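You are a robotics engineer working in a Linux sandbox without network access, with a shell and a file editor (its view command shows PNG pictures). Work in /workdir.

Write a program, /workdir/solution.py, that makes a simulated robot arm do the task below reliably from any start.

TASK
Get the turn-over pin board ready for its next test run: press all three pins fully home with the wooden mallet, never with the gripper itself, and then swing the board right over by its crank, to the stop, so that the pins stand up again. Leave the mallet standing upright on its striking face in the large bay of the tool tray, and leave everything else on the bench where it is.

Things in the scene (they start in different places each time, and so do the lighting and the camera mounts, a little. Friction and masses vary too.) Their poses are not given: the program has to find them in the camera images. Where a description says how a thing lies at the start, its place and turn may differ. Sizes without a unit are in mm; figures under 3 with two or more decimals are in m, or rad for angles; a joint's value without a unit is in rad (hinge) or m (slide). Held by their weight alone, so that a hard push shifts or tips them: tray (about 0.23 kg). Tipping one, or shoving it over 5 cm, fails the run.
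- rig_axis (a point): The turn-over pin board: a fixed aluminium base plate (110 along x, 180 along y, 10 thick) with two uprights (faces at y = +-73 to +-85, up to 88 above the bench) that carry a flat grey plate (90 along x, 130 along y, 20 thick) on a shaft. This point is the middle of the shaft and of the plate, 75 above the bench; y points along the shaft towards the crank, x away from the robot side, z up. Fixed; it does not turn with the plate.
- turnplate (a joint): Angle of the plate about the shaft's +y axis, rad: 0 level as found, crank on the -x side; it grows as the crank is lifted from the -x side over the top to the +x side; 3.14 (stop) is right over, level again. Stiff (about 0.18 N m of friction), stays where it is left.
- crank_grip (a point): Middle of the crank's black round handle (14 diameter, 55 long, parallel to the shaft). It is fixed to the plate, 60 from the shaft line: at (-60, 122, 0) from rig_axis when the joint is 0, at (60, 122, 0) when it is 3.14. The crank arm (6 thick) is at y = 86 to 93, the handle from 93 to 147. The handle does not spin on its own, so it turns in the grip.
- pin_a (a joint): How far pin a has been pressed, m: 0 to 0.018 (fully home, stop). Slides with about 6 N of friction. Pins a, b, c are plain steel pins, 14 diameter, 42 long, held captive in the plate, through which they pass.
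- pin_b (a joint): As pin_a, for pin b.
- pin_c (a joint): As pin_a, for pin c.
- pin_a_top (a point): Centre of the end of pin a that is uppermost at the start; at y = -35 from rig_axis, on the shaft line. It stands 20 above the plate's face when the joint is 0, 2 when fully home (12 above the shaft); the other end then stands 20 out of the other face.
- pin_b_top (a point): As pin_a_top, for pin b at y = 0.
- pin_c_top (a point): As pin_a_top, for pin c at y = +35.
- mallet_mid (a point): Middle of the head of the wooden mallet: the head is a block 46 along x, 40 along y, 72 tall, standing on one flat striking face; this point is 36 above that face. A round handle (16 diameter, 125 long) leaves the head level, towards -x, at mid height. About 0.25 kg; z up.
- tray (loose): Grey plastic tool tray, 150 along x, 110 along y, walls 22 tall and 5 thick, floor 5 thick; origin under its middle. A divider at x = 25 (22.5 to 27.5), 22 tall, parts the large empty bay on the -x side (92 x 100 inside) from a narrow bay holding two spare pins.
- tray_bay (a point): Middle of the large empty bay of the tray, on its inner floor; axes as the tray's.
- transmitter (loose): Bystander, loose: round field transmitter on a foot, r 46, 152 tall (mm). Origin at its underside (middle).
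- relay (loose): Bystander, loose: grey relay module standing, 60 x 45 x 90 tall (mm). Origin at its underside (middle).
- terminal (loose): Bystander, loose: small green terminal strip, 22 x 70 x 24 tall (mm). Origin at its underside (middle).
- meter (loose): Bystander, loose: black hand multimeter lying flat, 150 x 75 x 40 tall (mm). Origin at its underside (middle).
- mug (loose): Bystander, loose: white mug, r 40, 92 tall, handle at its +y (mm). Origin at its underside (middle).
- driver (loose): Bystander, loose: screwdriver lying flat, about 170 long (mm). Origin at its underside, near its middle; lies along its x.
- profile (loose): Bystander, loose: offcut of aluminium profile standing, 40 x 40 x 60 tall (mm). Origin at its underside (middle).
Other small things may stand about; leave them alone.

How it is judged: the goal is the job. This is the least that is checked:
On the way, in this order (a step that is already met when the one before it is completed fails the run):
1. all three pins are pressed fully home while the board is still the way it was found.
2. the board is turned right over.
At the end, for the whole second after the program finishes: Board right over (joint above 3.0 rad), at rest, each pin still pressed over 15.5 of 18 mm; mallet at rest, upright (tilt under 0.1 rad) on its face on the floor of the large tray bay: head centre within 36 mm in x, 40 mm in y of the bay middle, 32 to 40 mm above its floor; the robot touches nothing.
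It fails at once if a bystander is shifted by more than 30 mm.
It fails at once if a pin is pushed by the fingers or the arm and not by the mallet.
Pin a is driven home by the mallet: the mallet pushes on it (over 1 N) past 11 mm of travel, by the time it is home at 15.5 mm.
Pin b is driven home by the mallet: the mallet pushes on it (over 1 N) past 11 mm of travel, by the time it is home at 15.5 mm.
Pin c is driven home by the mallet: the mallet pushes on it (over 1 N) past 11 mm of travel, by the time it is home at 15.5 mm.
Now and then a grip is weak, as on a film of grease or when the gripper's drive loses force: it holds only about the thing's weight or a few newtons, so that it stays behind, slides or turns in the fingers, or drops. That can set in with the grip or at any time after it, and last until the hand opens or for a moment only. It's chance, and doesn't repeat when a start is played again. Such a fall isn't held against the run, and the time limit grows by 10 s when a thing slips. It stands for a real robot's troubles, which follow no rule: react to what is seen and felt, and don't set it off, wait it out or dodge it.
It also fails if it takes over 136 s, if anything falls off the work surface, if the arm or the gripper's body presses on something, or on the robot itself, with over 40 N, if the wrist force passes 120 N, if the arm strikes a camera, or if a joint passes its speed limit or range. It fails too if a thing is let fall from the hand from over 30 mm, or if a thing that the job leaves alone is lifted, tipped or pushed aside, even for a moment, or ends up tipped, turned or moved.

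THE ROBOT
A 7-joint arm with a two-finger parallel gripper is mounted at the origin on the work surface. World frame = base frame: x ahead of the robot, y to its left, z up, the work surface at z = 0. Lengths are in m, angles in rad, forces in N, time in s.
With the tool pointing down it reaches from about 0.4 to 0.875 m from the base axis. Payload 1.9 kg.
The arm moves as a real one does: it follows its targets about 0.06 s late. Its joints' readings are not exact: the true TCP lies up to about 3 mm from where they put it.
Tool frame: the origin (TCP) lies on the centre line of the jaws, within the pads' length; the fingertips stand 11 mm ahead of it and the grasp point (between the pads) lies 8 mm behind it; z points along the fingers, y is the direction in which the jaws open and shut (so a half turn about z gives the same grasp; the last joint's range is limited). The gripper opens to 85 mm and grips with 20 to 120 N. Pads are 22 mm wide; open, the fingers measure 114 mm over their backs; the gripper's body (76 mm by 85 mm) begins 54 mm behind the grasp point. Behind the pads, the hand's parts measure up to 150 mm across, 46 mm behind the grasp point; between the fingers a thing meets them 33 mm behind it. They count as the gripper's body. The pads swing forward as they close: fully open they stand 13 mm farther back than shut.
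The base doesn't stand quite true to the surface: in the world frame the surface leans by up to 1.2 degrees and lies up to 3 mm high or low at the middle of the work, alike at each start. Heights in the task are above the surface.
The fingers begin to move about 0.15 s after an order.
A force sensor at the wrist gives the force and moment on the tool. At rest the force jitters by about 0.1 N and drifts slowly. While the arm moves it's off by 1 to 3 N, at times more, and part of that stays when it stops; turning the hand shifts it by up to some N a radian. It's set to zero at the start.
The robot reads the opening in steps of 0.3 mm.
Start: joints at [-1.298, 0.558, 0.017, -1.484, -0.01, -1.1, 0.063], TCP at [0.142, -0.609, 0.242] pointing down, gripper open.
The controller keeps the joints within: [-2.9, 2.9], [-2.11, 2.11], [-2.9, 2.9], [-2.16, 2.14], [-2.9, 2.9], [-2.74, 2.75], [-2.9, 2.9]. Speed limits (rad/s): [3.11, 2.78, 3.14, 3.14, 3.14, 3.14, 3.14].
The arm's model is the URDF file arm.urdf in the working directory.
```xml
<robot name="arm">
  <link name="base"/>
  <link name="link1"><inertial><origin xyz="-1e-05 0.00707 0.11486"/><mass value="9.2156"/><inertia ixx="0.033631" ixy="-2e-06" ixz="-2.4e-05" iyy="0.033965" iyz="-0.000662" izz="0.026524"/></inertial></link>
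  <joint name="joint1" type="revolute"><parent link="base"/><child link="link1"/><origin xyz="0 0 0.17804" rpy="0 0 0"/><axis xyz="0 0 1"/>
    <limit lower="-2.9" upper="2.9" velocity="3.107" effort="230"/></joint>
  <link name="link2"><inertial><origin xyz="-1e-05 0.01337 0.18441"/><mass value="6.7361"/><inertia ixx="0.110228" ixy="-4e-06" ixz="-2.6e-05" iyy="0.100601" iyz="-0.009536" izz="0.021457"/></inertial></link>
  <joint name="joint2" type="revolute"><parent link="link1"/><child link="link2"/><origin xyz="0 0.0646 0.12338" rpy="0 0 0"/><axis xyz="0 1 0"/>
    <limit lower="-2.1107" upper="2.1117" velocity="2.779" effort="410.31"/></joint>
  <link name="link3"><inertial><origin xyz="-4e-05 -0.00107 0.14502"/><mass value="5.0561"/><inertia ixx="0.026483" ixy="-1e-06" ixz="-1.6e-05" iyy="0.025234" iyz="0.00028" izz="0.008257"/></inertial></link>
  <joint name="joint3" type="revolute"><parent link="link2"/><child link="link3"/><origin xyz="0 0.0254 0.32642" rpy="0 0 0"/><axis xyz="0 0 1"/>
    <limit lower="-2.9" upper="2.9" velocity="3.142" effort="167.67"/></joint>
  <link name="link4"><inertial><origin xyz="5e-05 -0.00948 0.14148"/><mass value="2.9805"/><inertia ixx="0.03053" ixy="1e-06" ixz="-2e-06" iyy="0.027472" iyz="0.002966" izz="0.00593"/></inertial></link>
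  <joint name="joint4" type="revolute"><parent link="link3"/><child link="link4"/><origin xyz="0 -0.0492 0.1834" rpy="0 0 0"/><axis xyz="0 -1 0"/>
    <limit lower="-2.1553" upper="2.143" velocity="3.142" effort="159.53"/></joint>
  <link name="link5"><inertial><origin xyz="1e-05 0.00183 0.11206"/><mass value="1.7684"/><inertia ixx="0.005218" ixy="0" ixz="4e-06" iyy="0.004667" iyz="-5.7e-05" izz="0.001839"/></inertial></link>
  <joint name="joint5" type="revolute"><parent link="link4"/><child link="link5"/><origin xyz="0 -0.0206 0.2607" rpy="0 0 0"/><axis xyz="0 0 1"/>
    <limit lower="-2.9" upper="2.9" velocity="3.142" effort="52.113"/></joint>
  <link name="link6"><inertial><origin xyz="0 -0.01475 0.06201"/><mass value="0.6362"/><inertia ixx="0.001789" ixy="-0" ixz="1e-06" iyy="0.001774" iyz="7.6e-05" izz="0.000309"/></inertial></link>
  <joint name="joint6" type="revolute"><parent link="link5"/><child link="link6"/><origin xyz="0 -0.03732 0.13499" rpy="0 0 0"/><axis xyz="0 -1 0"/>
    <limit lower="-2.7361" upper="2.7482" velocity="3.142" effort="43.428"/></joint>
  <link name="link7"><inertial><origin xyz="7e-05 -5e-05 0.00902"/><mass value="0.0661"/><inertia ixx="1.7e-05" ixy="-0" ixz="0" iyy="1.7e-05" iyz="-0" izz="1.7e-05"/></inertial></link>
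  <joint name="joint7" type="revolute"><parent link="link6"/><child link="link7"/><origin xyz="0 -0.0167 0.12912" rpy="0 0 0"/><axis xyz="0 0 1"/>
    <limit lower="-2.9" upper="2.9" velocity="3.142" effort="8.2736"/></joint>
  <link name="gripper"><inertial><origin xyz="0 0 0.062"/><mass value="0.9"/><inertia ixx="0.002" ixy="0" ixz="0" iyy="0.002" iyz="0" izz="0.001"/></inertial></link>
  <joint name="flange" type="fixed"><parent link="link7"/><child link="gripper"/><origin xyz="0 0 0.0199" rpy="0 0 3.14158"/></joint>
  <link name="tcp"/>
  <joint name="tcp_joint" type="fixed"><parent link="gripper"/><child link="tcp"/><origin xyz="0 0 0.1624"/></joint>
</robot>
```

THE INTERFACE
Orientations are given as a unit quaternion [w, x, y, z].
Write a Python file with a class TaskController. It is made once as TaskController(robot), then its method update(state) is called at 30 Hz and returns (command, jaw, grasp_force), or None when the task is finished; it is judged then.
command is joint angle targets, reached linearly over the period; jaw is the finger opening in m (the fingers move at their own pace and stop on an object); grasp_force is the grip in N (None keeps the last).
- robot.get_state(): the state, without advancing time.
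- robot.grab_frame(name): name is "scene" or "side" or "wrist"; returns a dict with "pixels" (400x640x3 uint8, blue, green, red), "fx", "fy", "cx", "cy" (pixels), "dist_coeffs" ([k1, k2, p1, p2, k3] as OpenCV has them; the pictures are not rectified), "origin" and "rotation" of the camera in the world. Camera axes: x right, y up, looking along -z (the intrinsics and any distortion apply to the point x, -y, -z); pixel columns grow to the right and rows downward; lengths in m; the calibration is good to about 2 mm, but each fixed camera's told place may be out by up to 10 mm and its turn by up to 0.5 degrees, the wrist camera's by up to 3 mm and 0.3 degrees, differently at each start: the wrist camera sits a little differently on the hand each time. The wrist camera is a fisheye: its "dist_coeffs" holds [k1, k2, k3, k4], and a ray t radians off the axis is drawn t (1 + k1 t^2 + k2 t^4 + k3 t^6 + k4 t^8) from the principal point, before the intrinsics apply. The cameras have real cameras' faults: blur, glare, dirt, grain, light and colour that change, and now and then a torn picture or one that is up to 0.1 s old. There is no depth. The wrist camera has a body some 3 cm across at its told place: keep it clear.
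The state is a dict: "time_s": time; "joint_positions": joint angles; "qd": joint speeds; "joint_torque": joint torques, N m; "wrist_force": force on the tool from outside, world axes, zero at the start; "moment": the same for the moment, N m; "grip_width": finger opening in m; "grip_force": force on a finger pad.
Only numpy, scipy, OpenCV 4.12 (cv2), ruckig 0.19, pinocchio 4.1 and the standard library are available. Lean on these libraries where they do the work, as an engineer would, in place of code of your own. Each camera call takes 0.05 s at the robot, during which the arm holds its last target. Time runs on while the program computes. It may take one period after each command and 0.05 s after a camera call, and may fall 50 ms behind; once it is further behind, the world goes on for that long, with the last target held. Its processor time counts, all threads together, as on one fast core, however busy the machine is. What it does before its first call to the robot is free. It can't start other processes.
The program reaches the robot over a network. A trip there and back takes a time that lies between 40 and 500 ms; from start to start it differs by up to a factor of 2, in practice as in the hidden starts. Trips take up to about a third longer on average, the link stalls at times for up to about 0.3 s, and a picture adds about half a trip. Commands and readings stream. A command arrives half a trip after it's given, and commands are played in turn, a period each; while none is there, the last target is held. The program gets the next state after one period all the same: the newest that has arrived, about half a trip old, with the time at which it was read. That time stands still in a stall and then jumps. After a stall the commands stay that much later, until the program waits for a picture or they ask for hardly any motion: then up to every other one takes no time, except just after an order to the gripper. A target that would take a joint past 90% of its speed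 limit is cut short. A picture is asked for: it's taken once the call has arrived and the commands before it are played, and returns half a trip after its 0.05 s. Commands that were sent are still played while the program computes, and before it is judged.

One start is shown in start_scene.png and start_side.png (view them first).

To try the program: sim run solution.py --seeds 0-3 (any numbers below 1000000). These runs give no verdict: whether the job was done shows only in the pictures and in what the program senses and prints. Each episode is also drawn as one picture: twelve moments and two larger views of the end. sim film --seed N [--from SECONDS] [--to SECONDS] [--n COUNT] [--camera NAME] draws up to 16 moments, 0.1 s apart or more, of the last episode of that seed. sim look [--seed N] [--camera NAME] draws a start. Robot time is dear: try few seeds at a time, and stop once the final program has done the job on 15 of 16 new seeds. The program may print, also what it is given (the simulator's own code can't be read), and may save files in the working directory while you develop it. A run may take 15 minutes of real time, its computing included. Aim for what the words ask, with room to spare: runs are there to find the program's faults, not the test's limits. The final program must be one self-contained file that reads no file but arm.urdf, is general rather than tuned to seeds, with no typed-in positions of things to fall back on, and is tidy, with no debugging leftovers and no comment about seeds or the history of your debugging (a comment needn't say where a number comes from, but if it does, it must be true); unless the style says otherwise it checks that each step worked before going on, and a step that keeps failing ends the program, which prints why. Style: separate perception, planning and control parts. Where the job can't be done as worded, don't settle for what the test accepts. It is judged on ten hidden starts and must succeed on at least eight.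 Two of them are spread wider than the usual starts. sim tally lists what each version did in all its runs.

```bash
cd /workdir; ls -la; sim --help; nproc; python3 -c "import sys; print(sys.version)"
```

View /workdir/start_scene.png

View /workdir/start_side.png

```text
total 884
drwxr-xr-x  3 agent agent   4096 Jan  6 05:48 .
drwxr-xr-x 23 root  root    4096 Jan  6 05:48 ..
-rw-r--r--  1 agent agent   3485 Jan  1  1970 arm.urdf
drwxr-xr-x  2 agent agent   4096 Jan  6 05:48 pics
-rw-r--r--  1 agent agent 370091 Jan  1  1970 start_scene.png
-rw-r--r--  1 agent agent 515595 Jan  1  1970 start_side.png
usage: sim [-h] {run,look,film,tally} ...

positional arguments:
  {run,look,film,tally}

options:
  -h, --help            show this help message and exit
4
3.13.15 (main, Aug  5 2026, 12:25:43) [GCC 15.3.0]
```

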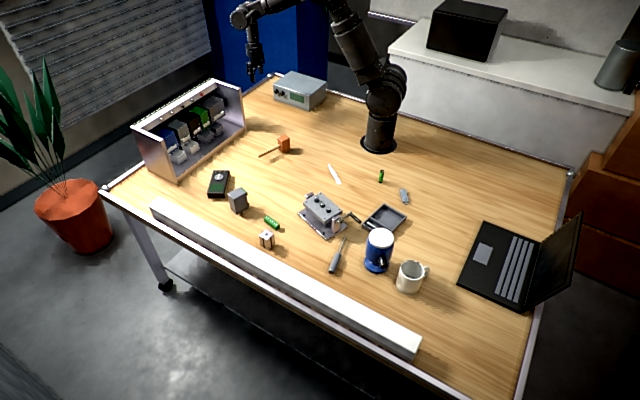

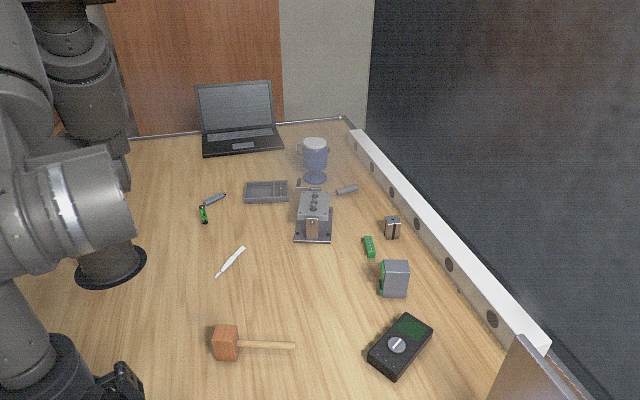

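```bash
cd /workdir; for c in run look film tally; do sim $c --help; done; ls pics; for s in 0 1 2 3 4 5; do sim look --seed $s; done; ls pics; python3 -c "import cv2, pinocchio, ruckig, scipy; print(cv2.__version__, scipy.__version__)"; pip list 2>/dev/null
```

```text
usage: sim run [-h] [--seeds SEEDS] [--film] program

positional arguments:
  program

options:
  -h, --help     show this help message and exit
  --seeds SEEDS
  --film
usage: sim look [-h] [--seed SEED] [--camera CAMERA]

options:
  -h, --help       show this help message and exit
  --seed SEED
  --camera CAMERA
usage: sim film [-h] [--seed SEED] [--from START] [--to STOP] [--n N]
                [--camera CAMERA]

options:
  -h, --help       show this help message and exit
  --seed SEED
  --from START
  --to STOP
  --n N
  --camera CAMERA
usage: sim tally [-h] [program]

positional arguments:
  program

options:
  -h, --help  show this help message and exit
picture: /workdir/pics/look_1.png
picture: /workdir/pics/look_2.png
picture: /workdir/pics/look_3.png
picture: /workdir/pics/look_4.png
picture: /workdir/pics/look_5.png
picture: /workdir/pics/look_6.png
look_1.png
look_2.png
look_3.png
look_4.png
look_5.png
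look_6.png
4.12.0 1.16.1
```

```bash
cd /workdir; python3 -c "
import cv2,numpy as np
im=[cv2.imread(f'pics/look_{i}.png') for i in range(1,7)]
print([i.shape for i in im])
cv2.imwrite('m.png',np.vstack([np.hstack(im[i:i+2]) for i in (0,2,4)]))"
```

View /workdir/m.png

```text
[(400, 640, 3), (400, 640, 3), (400, 640, 3), (400, 640, 3), (400, 640, 3), (400, 640, 3)]
```

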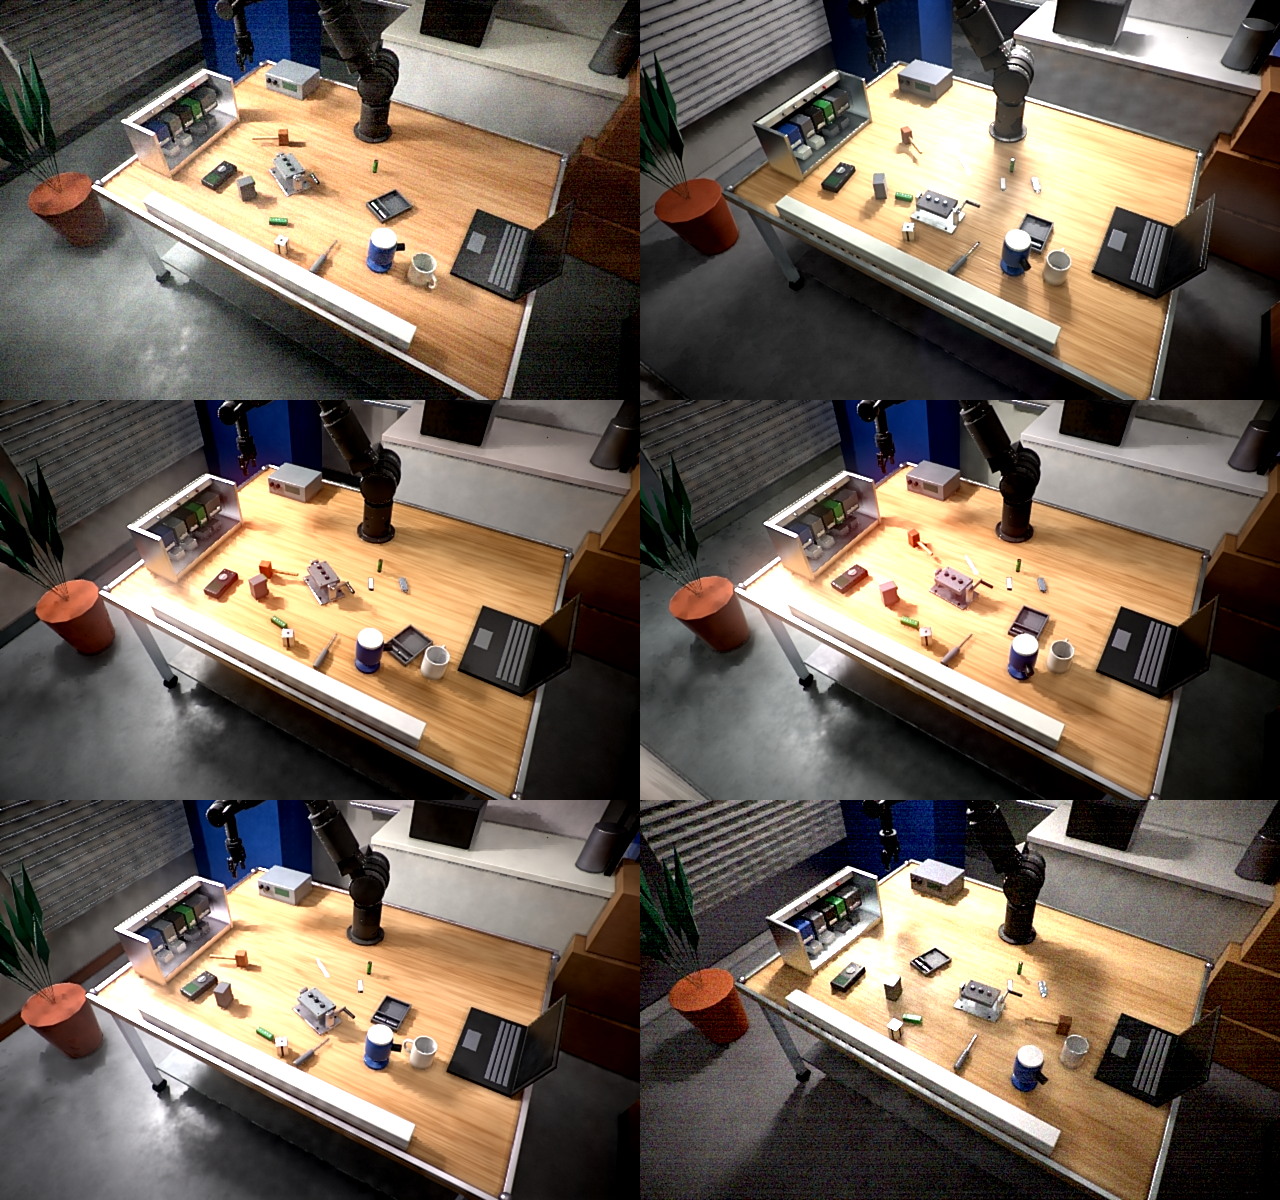

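```bash
cd /workdir; for s in 6 7 8 9 10 11 12 13 14 15 16 17; do sim look --seed $s >/dev/null; done; sim look --seed 0 --camera wrist;  python3 -c "
import cv2,numpy as np
im=[cv2.imread(f'pics/look_{i}.png')[40:360,80:580] for i in range(7,19)]
cv2.imwrite('m.png',np.vstack([np.hstack(im[i:i+3]) for i in (0,3,6,9)]))"
```

View /workdir/m.png

View /workdir/pics/look_19.png

```text
picture: /workdir/pics/look_19.png
```

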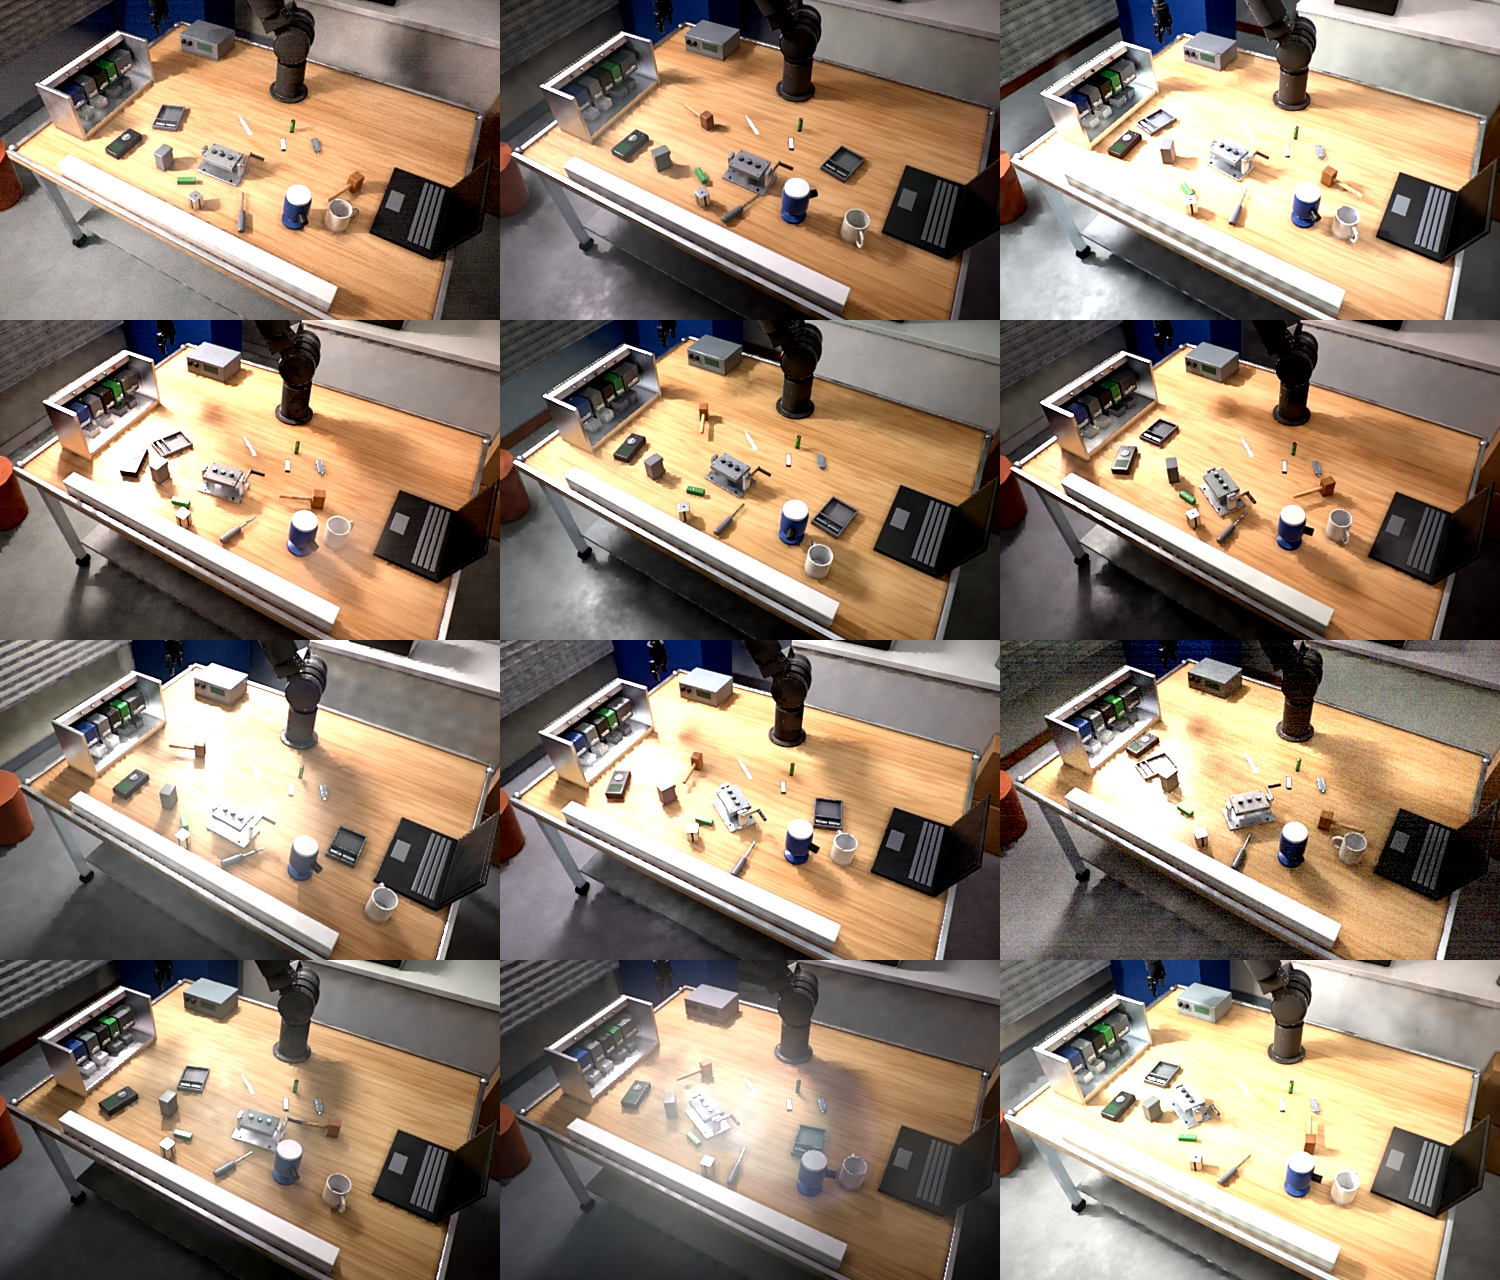

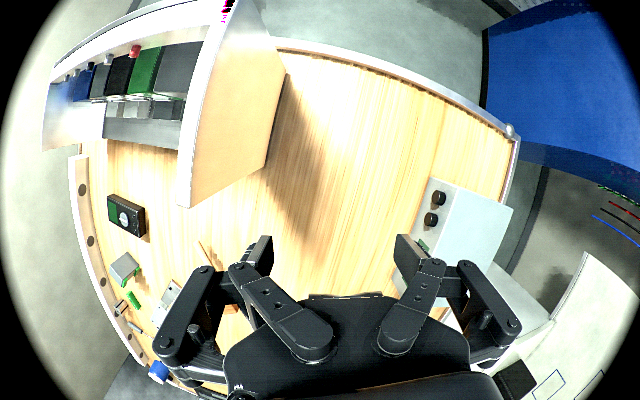

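```bash
cd /workdir; mkdir -p data; cat > probe0.py <<'E'
import numpy as np, pickle, pinocchio as pin, time
class TaskController:
    def __init__(s, robot):
        s.r=robot
        s.m=pin.buildModelFromUrdf('arm.urdf'); s.d=s.m.createData(); s.n=0
    def update(s, st):
        if s.n==0:
            print(st)
            q=np.array(st['joint_positions']); s.q=q
            pin.framesForwardKinematics(s.m,s.d,q); T=s.d.oMf[s.m.getFrameId('tcp')].homogeneous
            print(T)
            out={}
            for c in ('scene','side','wrist'):
                f=s.r.grab_frame(c); out[c]=f
                print(c,{k:v for k,v in f.items() if k!='pixels'}, s.r.get_state()['time_s'])
            pickle.dump((out,T),open('data/p0.pkl','wb'))
        s.n+=1
        print(st['time_s'])
        if s.n>10: return None
        return s.q,0.085,40
E
sim run probe0.py --seeds 0; ls data pics
```

```text
seed 0: ran (3.53 s)
  peaks (forces smoothed over 0.04 s; joint_speed as a share of its limit): {'wrist_N': 0.03, 'joint_speed': 0.0}
  printed:
    {'time_s': 0.0, 'joint_positions': array([-1.2978011 ,  0.55888815,  0.01742818, -1.48481758, -0.01020655,
           -1.09963499,  0.06262739]), 'qd': array([-1.69186903e-03, -6.28522488e-04, -1.54625933e-03, -7.74846757e-05,
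            8.77614384e-04,  2.19708098e-03,  1.89216279e-04]), 'joint_torque': array([-4.51556223e-01, -5.11920917e+01, -2.63095276e+00,  1.49034001e+01,
           -7.29297815e-01, -2.40602972e-02,  8.62338457e-03]), 'wrist_force': array([0., 0., 0.]), 'moment': array([-0.00159075, -0.00102896, -0.00239274]), 'grip_force': 0.0, 'grip_width': 0.085365}
    [[ 2.27787973e-01 -9.73710702e-01 -3.30363678e-04  1.42373776e-01]
     [-9.73709335e-01 -2.27788207e-01  1.63199647e-03 -6.08241640e-01]
     [-1.66434538e-03 -5.00709717e-05 -9.99998614e-01  2.41399077e-01]
     [ 0.00000000e+00  0.00000000e+00  0.00000000e+00  1.00000000e+00]]
    scene {'fx': 390.11, 'fy': 389.63, 'cx': 318.37, 'cy': 201.48, 'dist_coeffs': array([-5.351e-02,  6.217e-02,  3.000e-05,  8.800e-04, -2.040e-02]), 'origin': array([1.43004418, 0.54518754, 1.18997515]), 'rotation': array([0.4647663 , 0.17819812, 0.30910615, 0.8103648 ])} 0.4
    side {'fx': 379.3333333333333, 'fy': 379.3333333333333, 'cx': 319.5, 'cy': 199.5, 'dist_coeffs': array([-0.,  0.,  0.,  0.,  0.]), 'origin': array([ 0.34229438, -0.87912263,  0.72584207]), 'rotation': array([ 0.87586773,  0.46453692, -0.06842432, -0.11126225])} 0.975
    wrist {'fx': 213.0, 'fy': 213.1, 'cx': 319.5, 'cy': 199.5, 'dist_coeffs': array([-0.0129, -0.0052,  0.    ,  0.    ]), 'origin': array([ 0.16772828, -0.67281553,  0.37230993]), 'rotation': array([-0.11329272,  0.01534719, -0.13608435,  0.98407839])} 1.55
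    0.0
    1.5833
    1.6167
    1.65
    1.6833
    1.7167
    1.75
    1.7833
    1.8167
    1.85
    1.8833
seed 0 drawn, picture: /workdir/pics/film_1_0.png
1 run
data:
p0.pkl

pics:
film_1_0.png
look_1.png
look_10.png
look_11.png
look_12.png
look_13.png
look_14.png
look_15.png
look_16.png
look_17.png
look_18.png
look_19.png
look_2.png
look_3.png
look_4.png
look_5.png
look_6.png
look_7.png
look_8.png
look_9.png
```

```bash
cd /workdir; python3 -c "
import pickle,numpy as np
from scipy.spatial.transform import Rotation as R
o,T=pickle.load(open('data/p0.pkl','rb'))
w=o['wrist'];C=np.eye(4);C[:3,:3]=R.from_quat(w['rotation'],scalar_first=True).as_matrix()@np.diag([1,-1,-1]);C[:3,3]=w['origin']
np.set_printoptions(precision=4,suppress=True)
print(np.linalg.inv(T)@C)
"
```

View /workdir/pics/film_1_0.png

```text
[[-0.0006 -0.9629 -0.2697  0.0684]
 [ 1.     -0.0005 -0.0007 -0.01  ]
 [ 0.0006 -0.2697  0.9629 -0.131 ]
 [ 0.      0.      0.      1.    ]]
```

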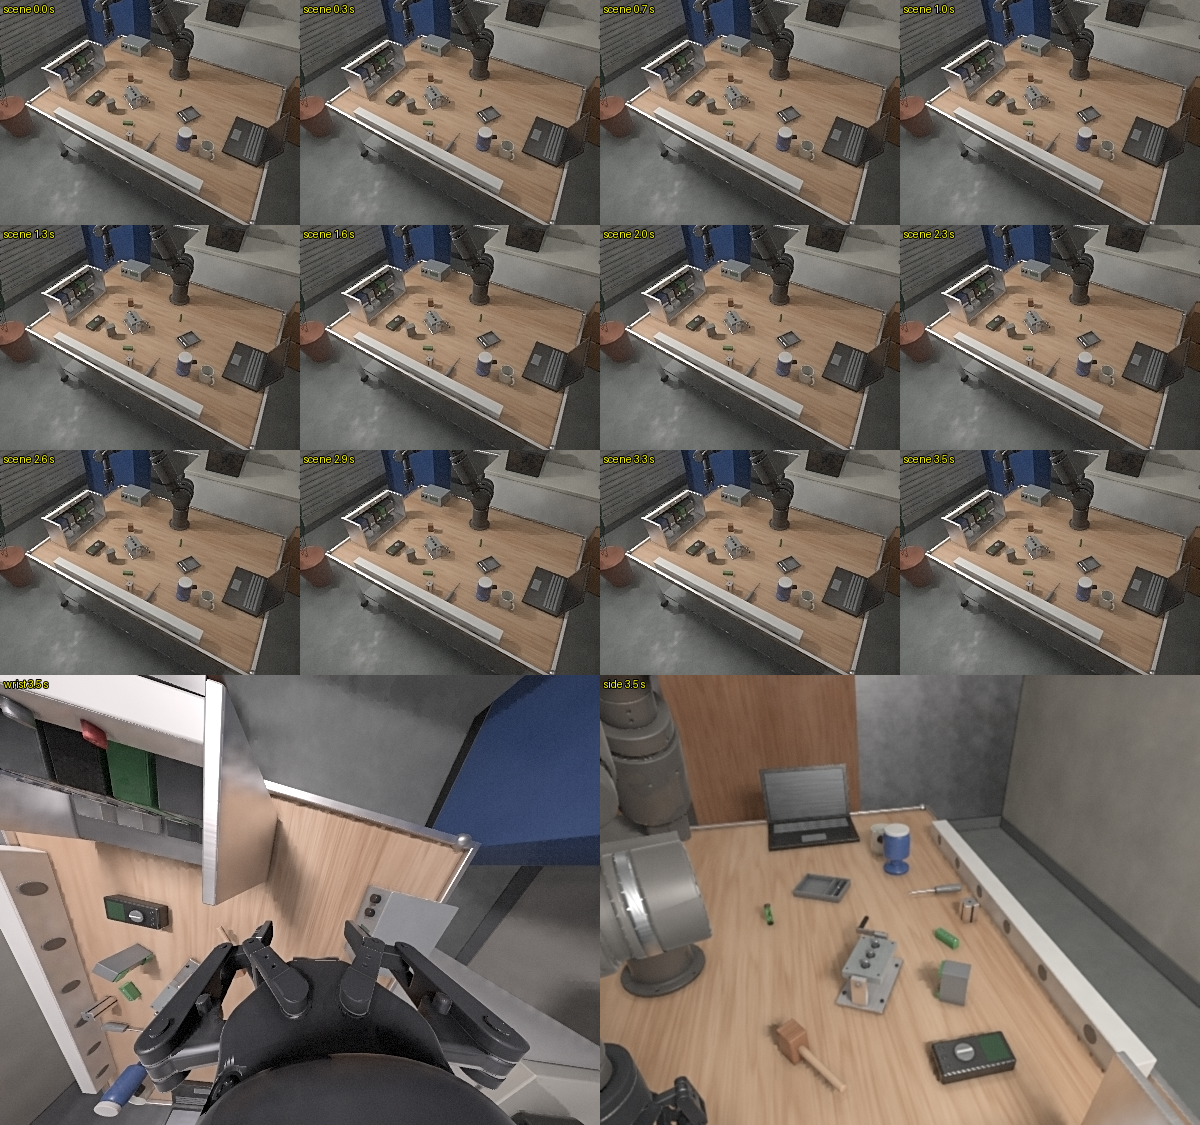

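```bash
cd /workdir; cat > probe1.py <<'E'
import numpy as np, pickle, pinocchio as pin, time, os, glob
from scipy.spatial.transform import Rotation as Rot
DT=1/30
def down(yaw): return Rot.from_euler('z',yaw).as_matrix()@np.diag([1.,-1,-1])
class TaskController:
    def __init__(s, robot):
        s.r=robot
        s.m=pin.buildModelFromUrdf('arm.urdf'); s.d=s.m.createData(); s.f=s.m.getFrameId('tcp'); s.g=None
    def fk(s,q):
        pin.framesForwardKinematics(s.m,s.d,q); return s.d.oMf[s.f].homogeneous.copy()
    def ik(s,p,R,q):
        q=q.copy()
        for _ in range(100):
            T=s.fk(q); e=np.r_[p-T[:3,3],pin.log3(R@T[:3,:3].T),-q[2]]
            if np.abs(e).max()<1e-6: break
            J=np.vstack([pin.computeFrameJacobian(s.m,s.d,q,s.f,pin.LOCAL_WORLD_ALIGNED),np.eye(7)[2]])
            dq=np.linalg.solve(J.T@J+1e-5*np.eye(7),J.T@e); q+=dq*min(1,.3/np.abs(dq).max())
        return q
    def go(s,p,yaw,T):
        q1=s.ik(np.array(p),down(yaw),s.q); q0=s.q; n=int(T/DT)
        for i in range(1,n+1):
            u=i/n; s.q=q0+(q1-q0)*(10*u**3-15*u**4+6*u**5); s.log.append((s.st,s.q)); yield
        for i in range(8): s.log.append((s.st,s.q)); yield
    def run(s):
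        fr=[]; s.log=[]
        yield from s.go([.14,-.52,.34],-1.3,.9)
        for p,y,T in (([.44,-.26,.30],-.4,1.3),([.54,0,.30],0,1.1),([.46,.28,.30],.4,1.1),([.56,.0,.19],0,1.3)):
            yield from s.go(p,y,T)
            f=s.r.grab_frame('wrist'); f['T']=s.fk(s.q); f['st']=s.r.get_state(); fr.append(f)
        fr.append(s.r.grab_frame('side'))
        key=int(abs(fr[-1]['origin'][0])*1e6)
        pickle.dump((fr,s.log),open(f'data/sv_{key}.pkl','wb')); print(key, s.q)
    def update(s, st):
        s.st=st
        if s.g is None: s.q=np.array(st['joint_positions']); s.g=s.run()
        try: next(s.g)
        except StopIteration: return None
        return s.q,0.085,40
E
sim run probe1.py --seeds 0-1
```

```text
seed 0: ran (11.21 s)
  peaks (forces smoothed over 0.04 s; joint_speed as a share of its limit): {'wrist_N': 1.4, 'joint_speed': 0.37}
  printed:
    342294 [ 6.04290166e-02  5.08958064e-01  3.57753161e-09 -1.73017502e+00
     -2.92090831e-08 -9.02459545e-01  6.04417008e-02]
seed 1: ran (10.47 s)
  peaks (forces smoothed over 0.04 s; joint_speed as a share of its limit): {'wrist_N': 1.41, 'joint_speed': 0.37}
  printed:
    341799 [ 6.04290166e-02  5.08958064e-01  3.57753161e-09 -1.73017502e+00
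     -2.92090831e-08 -9.02459545e-01  6.04417008e-02]
seed 0 drawn, picture: /workdir/pics/film_3_0.png
seed 1 drawn, picture: /workdir/pics/film_3_1.png
2 run
```

```bash
cd /workdir; mv data/sv_342294.pkl data/s0.pkl; mv data/sv_341799.pkl data/s1.pkl; python3 -c "
import pickle,numpy as np,cv2
rows=[]
for s in (0,1):
    fr,_=pickle.load(open(f'data/s{s}.pkl','rb'))
    rows.append(np.vstack([f['pixels'] for f in fr[:4]]))
    from scipy.spatial.transform import Rotation as R
    np.set_printoptions(precision=4,suppress=True)
    for w in fr[:4]:
        C=np.eye(4);C[:3,:3]=R.from_quat(w['rotation'],scalar_first=True).as_matrix()@np.diag([1,-1,-1]);C[:3,3]=w['origin']
        print((np.linalg.inv(w['T'])@C)[:3].ravel(), w['fx'],w['dist_coeffs'], w['st']['wrist_force'])
cv2.imwrite('m.png',np.hstack(rows))
"
```

View /workdir/m.png

```text
[ 0.0022 -0.9624 -0.2717  0.0684  1.      0.0021  0.0006 -0.0114  0.
 -0.2717  0.9624 -0.1304] 213.0 [-0.0129 -0.0052  0.      0.    ] [-4.0006 -1.0675 -0.4192]
[-0.0027 -0.963  -0.2695  0.0678  1.     -0.0022 -0.0021 -0.009   0.0014
 -0.2695  0.963  -0.1309] 213.0 [-0.0129 -0.0052  0.      0.    ] [-5.2247 -2.6835 -0.257 ]
[ 0.0017 -0.9629 -0.2699  0.0695  1.      0.002  -0.0009 -0.0122  0.0014
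 -0.2699  0.9629 -0.131 ] 213.0 [-0.0129 -0.0052  0.      0.    ] [-5.7006 -4.4029 -0.0285]
[-0.0022 -0.9633 -0.2685  0.0685  1.     -0.0019 -0.0012 -0.0089  0.0006
 -0.2685  0.9633 -0.1318] 213.0 [-0.0129 -0.0052  0.      0.    ] [-5.1929 -2.6167  0.0022]
[ 0.0022 -0.9624 -0.2717  0.0684  1.      0.0021  0.0006 -0.0114  0.
 -0.2717  0.9624 -0.1304] 213.0 [-0.0129 -0.0052  0.      0.    ] [ 1.4233  2.9153 -0.0538]
[-0.0027 -0.963  -0.2695  0.0678  1.     -0.0023 -0.0021 -0.0089  0.0014
 -0.2695  0.963  -0.1309] 213.0 [-0.0129 -0.0052  0.      0.    ] [ 0.9868  3.9269 -0.1555]
[ 0.0016 -0.9629 -0.2699  0.0695  1.      0.0019 -0.0009 -0.0122  0.0014
 -0.2699  0.9629 -0.131 ] 213.0 [-0.0129 -0.0052  0.      0.    ] [ 0.1141  4.9008 -0.1297]
[-0.0021 -0.9633 -0.2686  0.0685  1.     -0.0018 -0.0011 -0.009   0.0006
 -0.2686  0.9633 -0.1318] 213.0 [-0.0129 -0.0052  0.      0.    ] [0.9607 4.0635 0.071 ]
```

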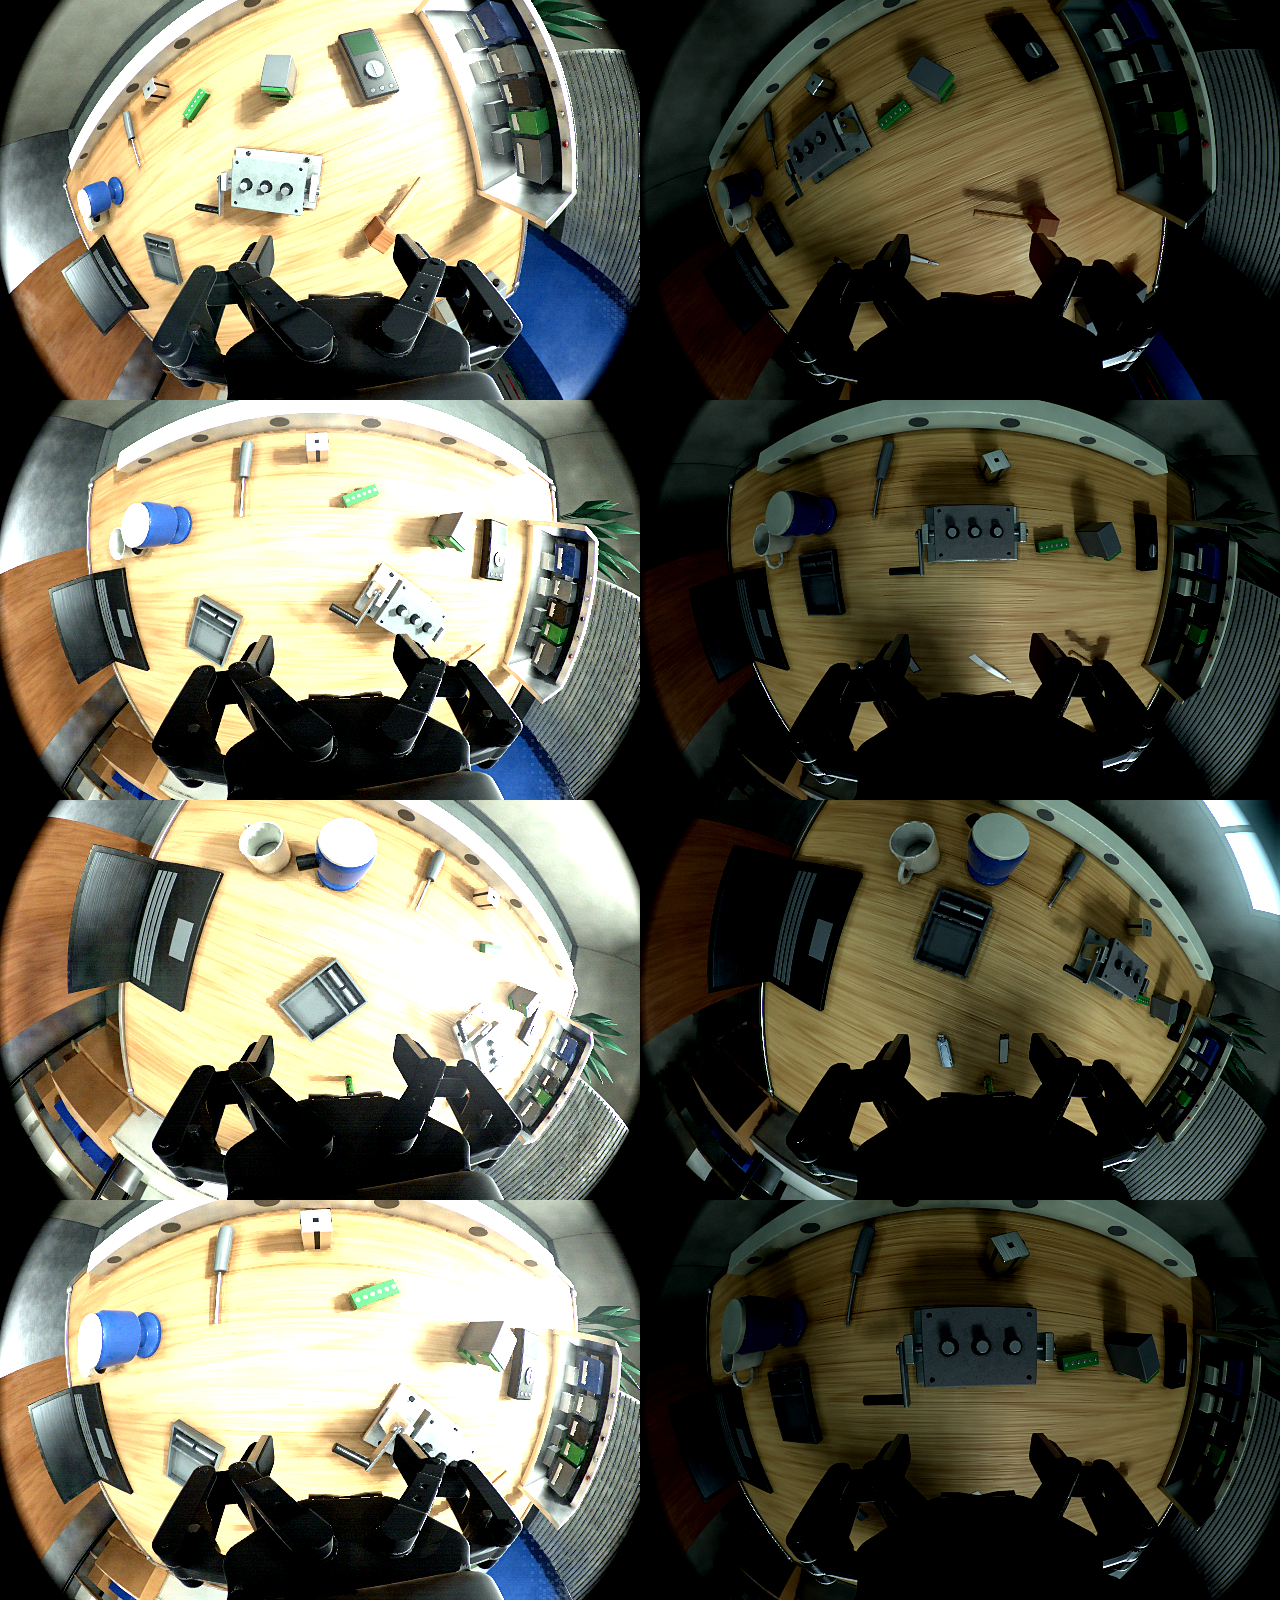

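```bash
cd /workdir; python3 -c "
import pickle,numpy as np,cv2,probe1
np.set_printoptions(precision=4,suppress=True,linewidth=150)
c=probe1.TaskController(None)
from scipy.spatial.transform import Rotation as R
for s in (0,1):
    fr,log=pickle.load(open(f'data/s{s}.pkl','rb'))
    for w in fr[:4]:
        T=c.fk(w['st']['joint_positions'])
        C=np.eye(4);C[:3,:3]=R.from_quat(w['rotation'],scalar_first=True).as_matrix()@np.diag([1,-1,-1]);C[:3,3]=w['origin']
        print((T-w['T'])[:3,3],(np.linalg.inv(T)@C)[:3].ravel())
for st,q in log[70:135]: print(st['time_s'], c.fk(q)[:3,3], c.fk(st['joint_positions'])[:3,3], st['wrist_force'])
a=pickle.load(open(f'data/s0.pkl','rb'))[0];b=pickle.load(open(f'data/s1.pkl','rb'))[0]
g=lambda im:(255*(im/255)**.5).astype('uint8')
z=lambda im,x,y:cv2.resize(im[y:y+130,x:x+190],None,fx=4,fy=4,interpolation=cv2.INTER_CUBIC)
cv2.imwrite('m.png',np.vstack([np.hstack([z(a[0]['pixels'],170,115),z(g(b[3]['pixels']),220,85)]),np.hstack([z(a[0]['pixels'],300,150),z(g(b[0]['pixels']),280,140)]),np.hstack([z(a[2]['pixels'],230,130),z(g(b[2]['pixels']),220,60)])]))
"
```

View /workdir/m.png

```text
[ 0.0002  0.001  -0.0002] [ 0.0014 -0.9626 -0.2711  0.0685  1.      0.0011  0.0012 -0.0105 -0.0009 -0.2711  0.9626 -0.1307]
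[-0.0002 -0.0007 -0.0001] [-0.0004 -0.963  -0.2695  0.068   1.     -0.0002 -0.0007 -0.01    0.0006 -0.2695  0.963  -0.131 ]
[0.0007 0.0015 0.0005] [ 0.0013 -0.9627 -0.2706  0.0684  1.      0.0013 -0.     -0.0112  0.0004 -0.2706  0.9627 -0.1305]
[ 0.0001 -0.001   0.0001] [-0.0008 -0.9632 -0.2687  0.0684  1.     -0.0006 -0.0009 -0.01    0.0007 -0.2687  0.9632 -0.1317]
[ 0.0004  0.0012 -0.0002] [ 0.0008 -0.9626 -0.2709  0.0685  1.      0.0006  0.0011 -0.0102 -0.0009 -0.2709  0.9626 -0.1307]
[-0.0003 -0.0008 -0.0001] [-0.0005 -0.963  -0.2695  0.068   1.     -0.0003 -0.0007 -0.01    0.0006 -0.2695  0.963  -0.131 ]
[0.0005 0.0018 0.0001] [ 0.0005 -0.9628 -0.2701  0.0684  1.      0.0006 -0.0004 -0.0107  0.0005 -0.2701  0.9628 -0.1308]
[ 0.0001 -0.0009  0.0002] [-0.0008 -0.9632 -0.2688  0.0684  1.     -0.0006 -0.0009 -0.01    0.0007 -0.2688  0.9632 -0.1316]
2.2083 [ 0.4393 -0.2614  0.3002] [ 0.3937 -0.3336  0.3051] [ 3.2212  4.1569 -0.8117]
2.2417 [ 0.4398 -0.2604  0.3   ] [ 0.4024 -0.3211  0.3037] [ 3.8701  3.7803 -0.8721]
2.275 [ 0.44   -0.2601  0.3   ] [ 0.4101 -0.3096  0.3024] [3.4856 3.5057 0.7443]
2.3083 [ 0.44 -0.26  0.3 ] [ 0.4167 -0.299   0.3012] [3.1686 3.3763 0.6556]
2.3417 [ 0.44 -0.26  0.3 ] [ 0.4223 -0.2895  0.3001] [2.1168 4.1354 0.1992]
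2.375 [ 0.44 -0.26  0.3 ] [ 0.427  -0.2813  0.2992] [2.1611 4.0023 0.5324]
2.4083 [ 0.44 -0.26  0.3 ] [ 0.4307 -0.2743  0.2985] [2.1578 3.241  0.3291]
2.4417 [ 0.44 -0.26  0.3 ] [ 0.4337 -0.2686  0.2979] [ 1.507   3.3715 -0.0711]
2.475 [ 0.44 -0.26  0.3 ] [ 0.436  -0.2642  0.2974] [ 1.9     3.6081 -0.4512]
2.5083 [ 0.44 -0.26  0.3 ] [ 0.4377 -0.2612  0.2971] [ 1.5667  4.2714 -0.075 ]
2.5417 [ 0.44 -0.26  0.3 ] [ 0.4388 -0.2594  0.2971] [ 1.6222  3.7758 -0.2415]
2.575 [ 0.44 -0.26  0.3 ] [ 0.4394 -0.2586  0.2972] [ 1.7462  3.5857 -0.2856]
2.6083 [ 0.44   -0.2599  0.3   ] [ 0.4397 -0.2585  0.2975] [1.4218 3.1834 0.0144]
3.0667 [ 0.4403 -0.2596  0.3   ] [ 0.4403 -0.2589  0.2998] [1.0247 2.6518 0.0558]
3.1 [ 0.4411 -0.2586  0.3   ] [ 0.4402 -0.2591  0.2998] [1.008  2.7416 0.0483]
3.1333 [ 0.4424 -0.2567  0.3   ] [ 0.4401 -0.2593  0.2998] [0.9666 2.7402 0.2462]
3.1667 [ 0.4444 -0.2539  0.3   ] [ 0.4401 -0.2594  0.2999] [ 1.1176  2.6977 -0.0059]
3.2 [ 0.4473 -0.25    0.3   ] [ 0.44   -0.2596  0.2999] [ 1.4085  2.8423 -0.096 ]
3.2333 [ 0.4508 -0.2449  0.3   ] [ 0.4399 -0.2597  0.2999] [ 1.4047  2.7875 -0.1519]
3.2667 [ 0.4552 -0.2385  0.3001] [ 0.4399 -0.2597  0.2999] [ 1.2901  2.7851 -0.1174]
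3.3 [ 0.4602 -0.2308  0.3001] [ 0.4399 -0.2598  0.2999] [1.0654 2.5517 0.023 ]
3.3333 [ 0.4658 -0.2219  0.3001] [ 0.4399 -0.2598  0.2999] [ 1.2184  2.7142 -0.1117]
3.3667 [ 0.4719 -0.2117  0.3001] [ 0.4399 -0.2598  0.2999] [1.2034 2.8095 0.1386]
3.4 [ 0.4783 -0.2003  0.3001] [ 0.4399 -0.2599  0.2999] [1.1992 2.7631 0.176 ]
3.4333 [ 0.4849 -0.188   0.3001] [ 0.4399 -0.2598  0.2999] [0.9277 2.3422 0.0662]
3.4667 [ 0.4915 -0.1747  0.3001] [ 0.4402 -0.2592  0.2999] [0.7106 1.701  0.1455]
3.5 [ 0.4979 -0.1606  0.3001] [ 0.4413 -0.2574  0.2999] [ 0.331   1.4942 -0.3502]
3.5333 [ 0.5041 -0.146   0.3001] [ 0.4432 -0.2541  0.2999] [-0.6847  1.3765 -0.3361]
3.5667 [ 0.5099 -0.1311  0.3001] [ 0.4459 -0.2494  0.2999] [ 0.019   1.2893 -1.008 ]
3.6 [ 0.5152 -0.116   0.3001] [ 0.4493 -0.2432  0.2999] [ 0.6772  1.2557 -1.0062]
3.6333 [ 0.5199 -0.1011  0.3001] [ 0.4533 -0.2357  0.2997] [ 0.7053  1.6724 -1.2123]
3.6667 [ 0.5241 -0.0866  0.3001] [ 0.4583 -0.227   0.2996] [-0.3291  2.1141 -1.0297]
3.7 [ 0.5276 -0.0727  0.3001] [ 0.4644 -0.2174  0.2997] [ 0.4284  1.4075 -1.0573]
3.7333 [ 0.5306 -0.0597  0.3001] [ 0.4711 -0.2066  0.2999] [ 1.3203  2.2881 -0.4217]
3.7667 [ 0.5331 -0.0477  0.3001] [ 0.4781 -0.1947  0.3   ] [ 1.6892  2.5888 -0.4081]
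3.8 [ 0.535  -0.0369  0.3001] [ 0.4848 -0.1817  0.3   ] [2.2913 2.063  0.1371]
3.8333 [ 0.5366 -0.0274  0.3001] [ 0.4914 -0.1678  0.2999] [ 1.2239  2.6277 -0.4517]
3.8667 [ 0.5377 -0.0194  0.3   ] [ 0.4979 -0.1533  0.2999] [ 0.9909  2.8052 -1.0787]
3.9 [ 0.5386 -0.0129  0.3   ] [ 0.504  -0.1383  0.2998] [ 0.546   3.16   -0.7061]
3.9333 [ 0.5392 -0.0079  0.3   ] [ 0.5096 -0.1232  0.2997] [-0.0291  3.4298 -2.4371]
3.9667 [ 0.5396 -0.0042  0.3   ] [ 0.5147 -0.1081  0.2997] [ 1.009   4.0005 -2.3666]
4.0 [ 0.5398 -0.0019  0.3   ] [ 0.5192 -0.0933  0.2997] [ 1.2684  4.2529 -0.8762]
4.0333 [ 0.5399 -0.0006  0.3   ] [ 0.523  -0.0789  0.2996] [ 1.5443  5.3896 -0.725 ]
4.0667 [ 0.54   -0.0001  0.3   ] [ 0.5263 -0.0654  0.2996] [1.8845 5.3902 0.1928]
4.1 [0.54 0.   0.3 ] [ 0.529  -0.0528  0.2995] [ 1.1155  4.7971 -0.1403]
4.1333 [0.54 0.   0.3 ] [ 0.5311 -0.0415  0.2995] [1.7396 5.2118 0.1737]
4.1667 [0.54 0.   0.3 ] [ 0.5328 -0.0314  0.2994] [ 1.1992  5.0802 -0.0326]
4.2 [0.54 0.   0.3 ] [ 0.5341 -0.0228  0.2994] [1.1619 4.6053 0.0468]
4.2333 [0.54 0.   0.3 ] [ 0.535  -0.0157  0.2994] [ 1.6488  4.674  -0.4652]
4.2667 [0.54 0.   0.3 ] [ 0.5357 -0.0101  0.2994] [1.7573 4.8622 0.0375]
4.3 [0.54 0.   0.3 ] [ 0.5362 -0.006   0.2995] [ 1.3989  5.1343 -0.1567]
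4.3333 [0.54 0.   0.3 ] [ 0.5367 -0.0032  0.2997] [0.8013 4.7227 0.366 ]
4.3667 [0.54 0.   0.3 ] [ 0.5372 -0.0016  0.2999] [1.1753 4.534  0.4947]
4.4 [0.54   0.0001 0.3   ] [ 0.5377 -0.0009  0.3   ] [0.8805 4.4344 0.2186]
4.8583 [0.54   0.0006 0.3   ] [ 0.5397 -0.0008  0.2999] [ 0.9092  3.8794 -0.0346]
4.8917 [0.54   0.0019 0.3   ] [ 0.5398 -0.0008  0.2999] [ 0.9407  3.9368 -0.0461]
4.925 [0.54   0.0043 0.3   ] [ 0.5398 -0.0008  0.2999] [ 0.8709  3.8265 -0.0599]
4.9583 [0.5399 0.0081 0.3   ] [ 0.5398 -0.0008  0.2999] [ 0.7387  3.7296 -0.0483]
4.9917 [0.5398 0.0133 0.3   ] [ 0.5398 -0.0008  0.2999] [ 0.8012  3.6319 -0.0255]
5.025 [0.5395 0.02   0.3   ] [ 0.5398 -0.0008  0.2999] [ 0.8543  3.7522 -0.037 ]
5.0583 [0.5391 0.0282 0.3   ] [ 0.5398 -0.0008  0.2999] [0.9474 3.8151 0.165 ]
5.0917 [0.5385 0.038  0.3   ] [ 0.5399 -0.0008  0.2999] [0.8386 3.727  0.068 ]
5.125 [0.5375 0.0493 0.3   ] [ 0.5399 -0.0008  0.3   ] [0.9515 3.7248 0.0769]
5.1583 [0.5361 0.0618 0.3   ] [ 0.5399 -0.0006  0.2999] [ 0.9096  3.2831 -0.0097]
5.1917 [0.5343 0.0755 0.3   ] [ 0.5399 -0.0001  0.3   ] [0.8838 3.1463 0.3706]
```

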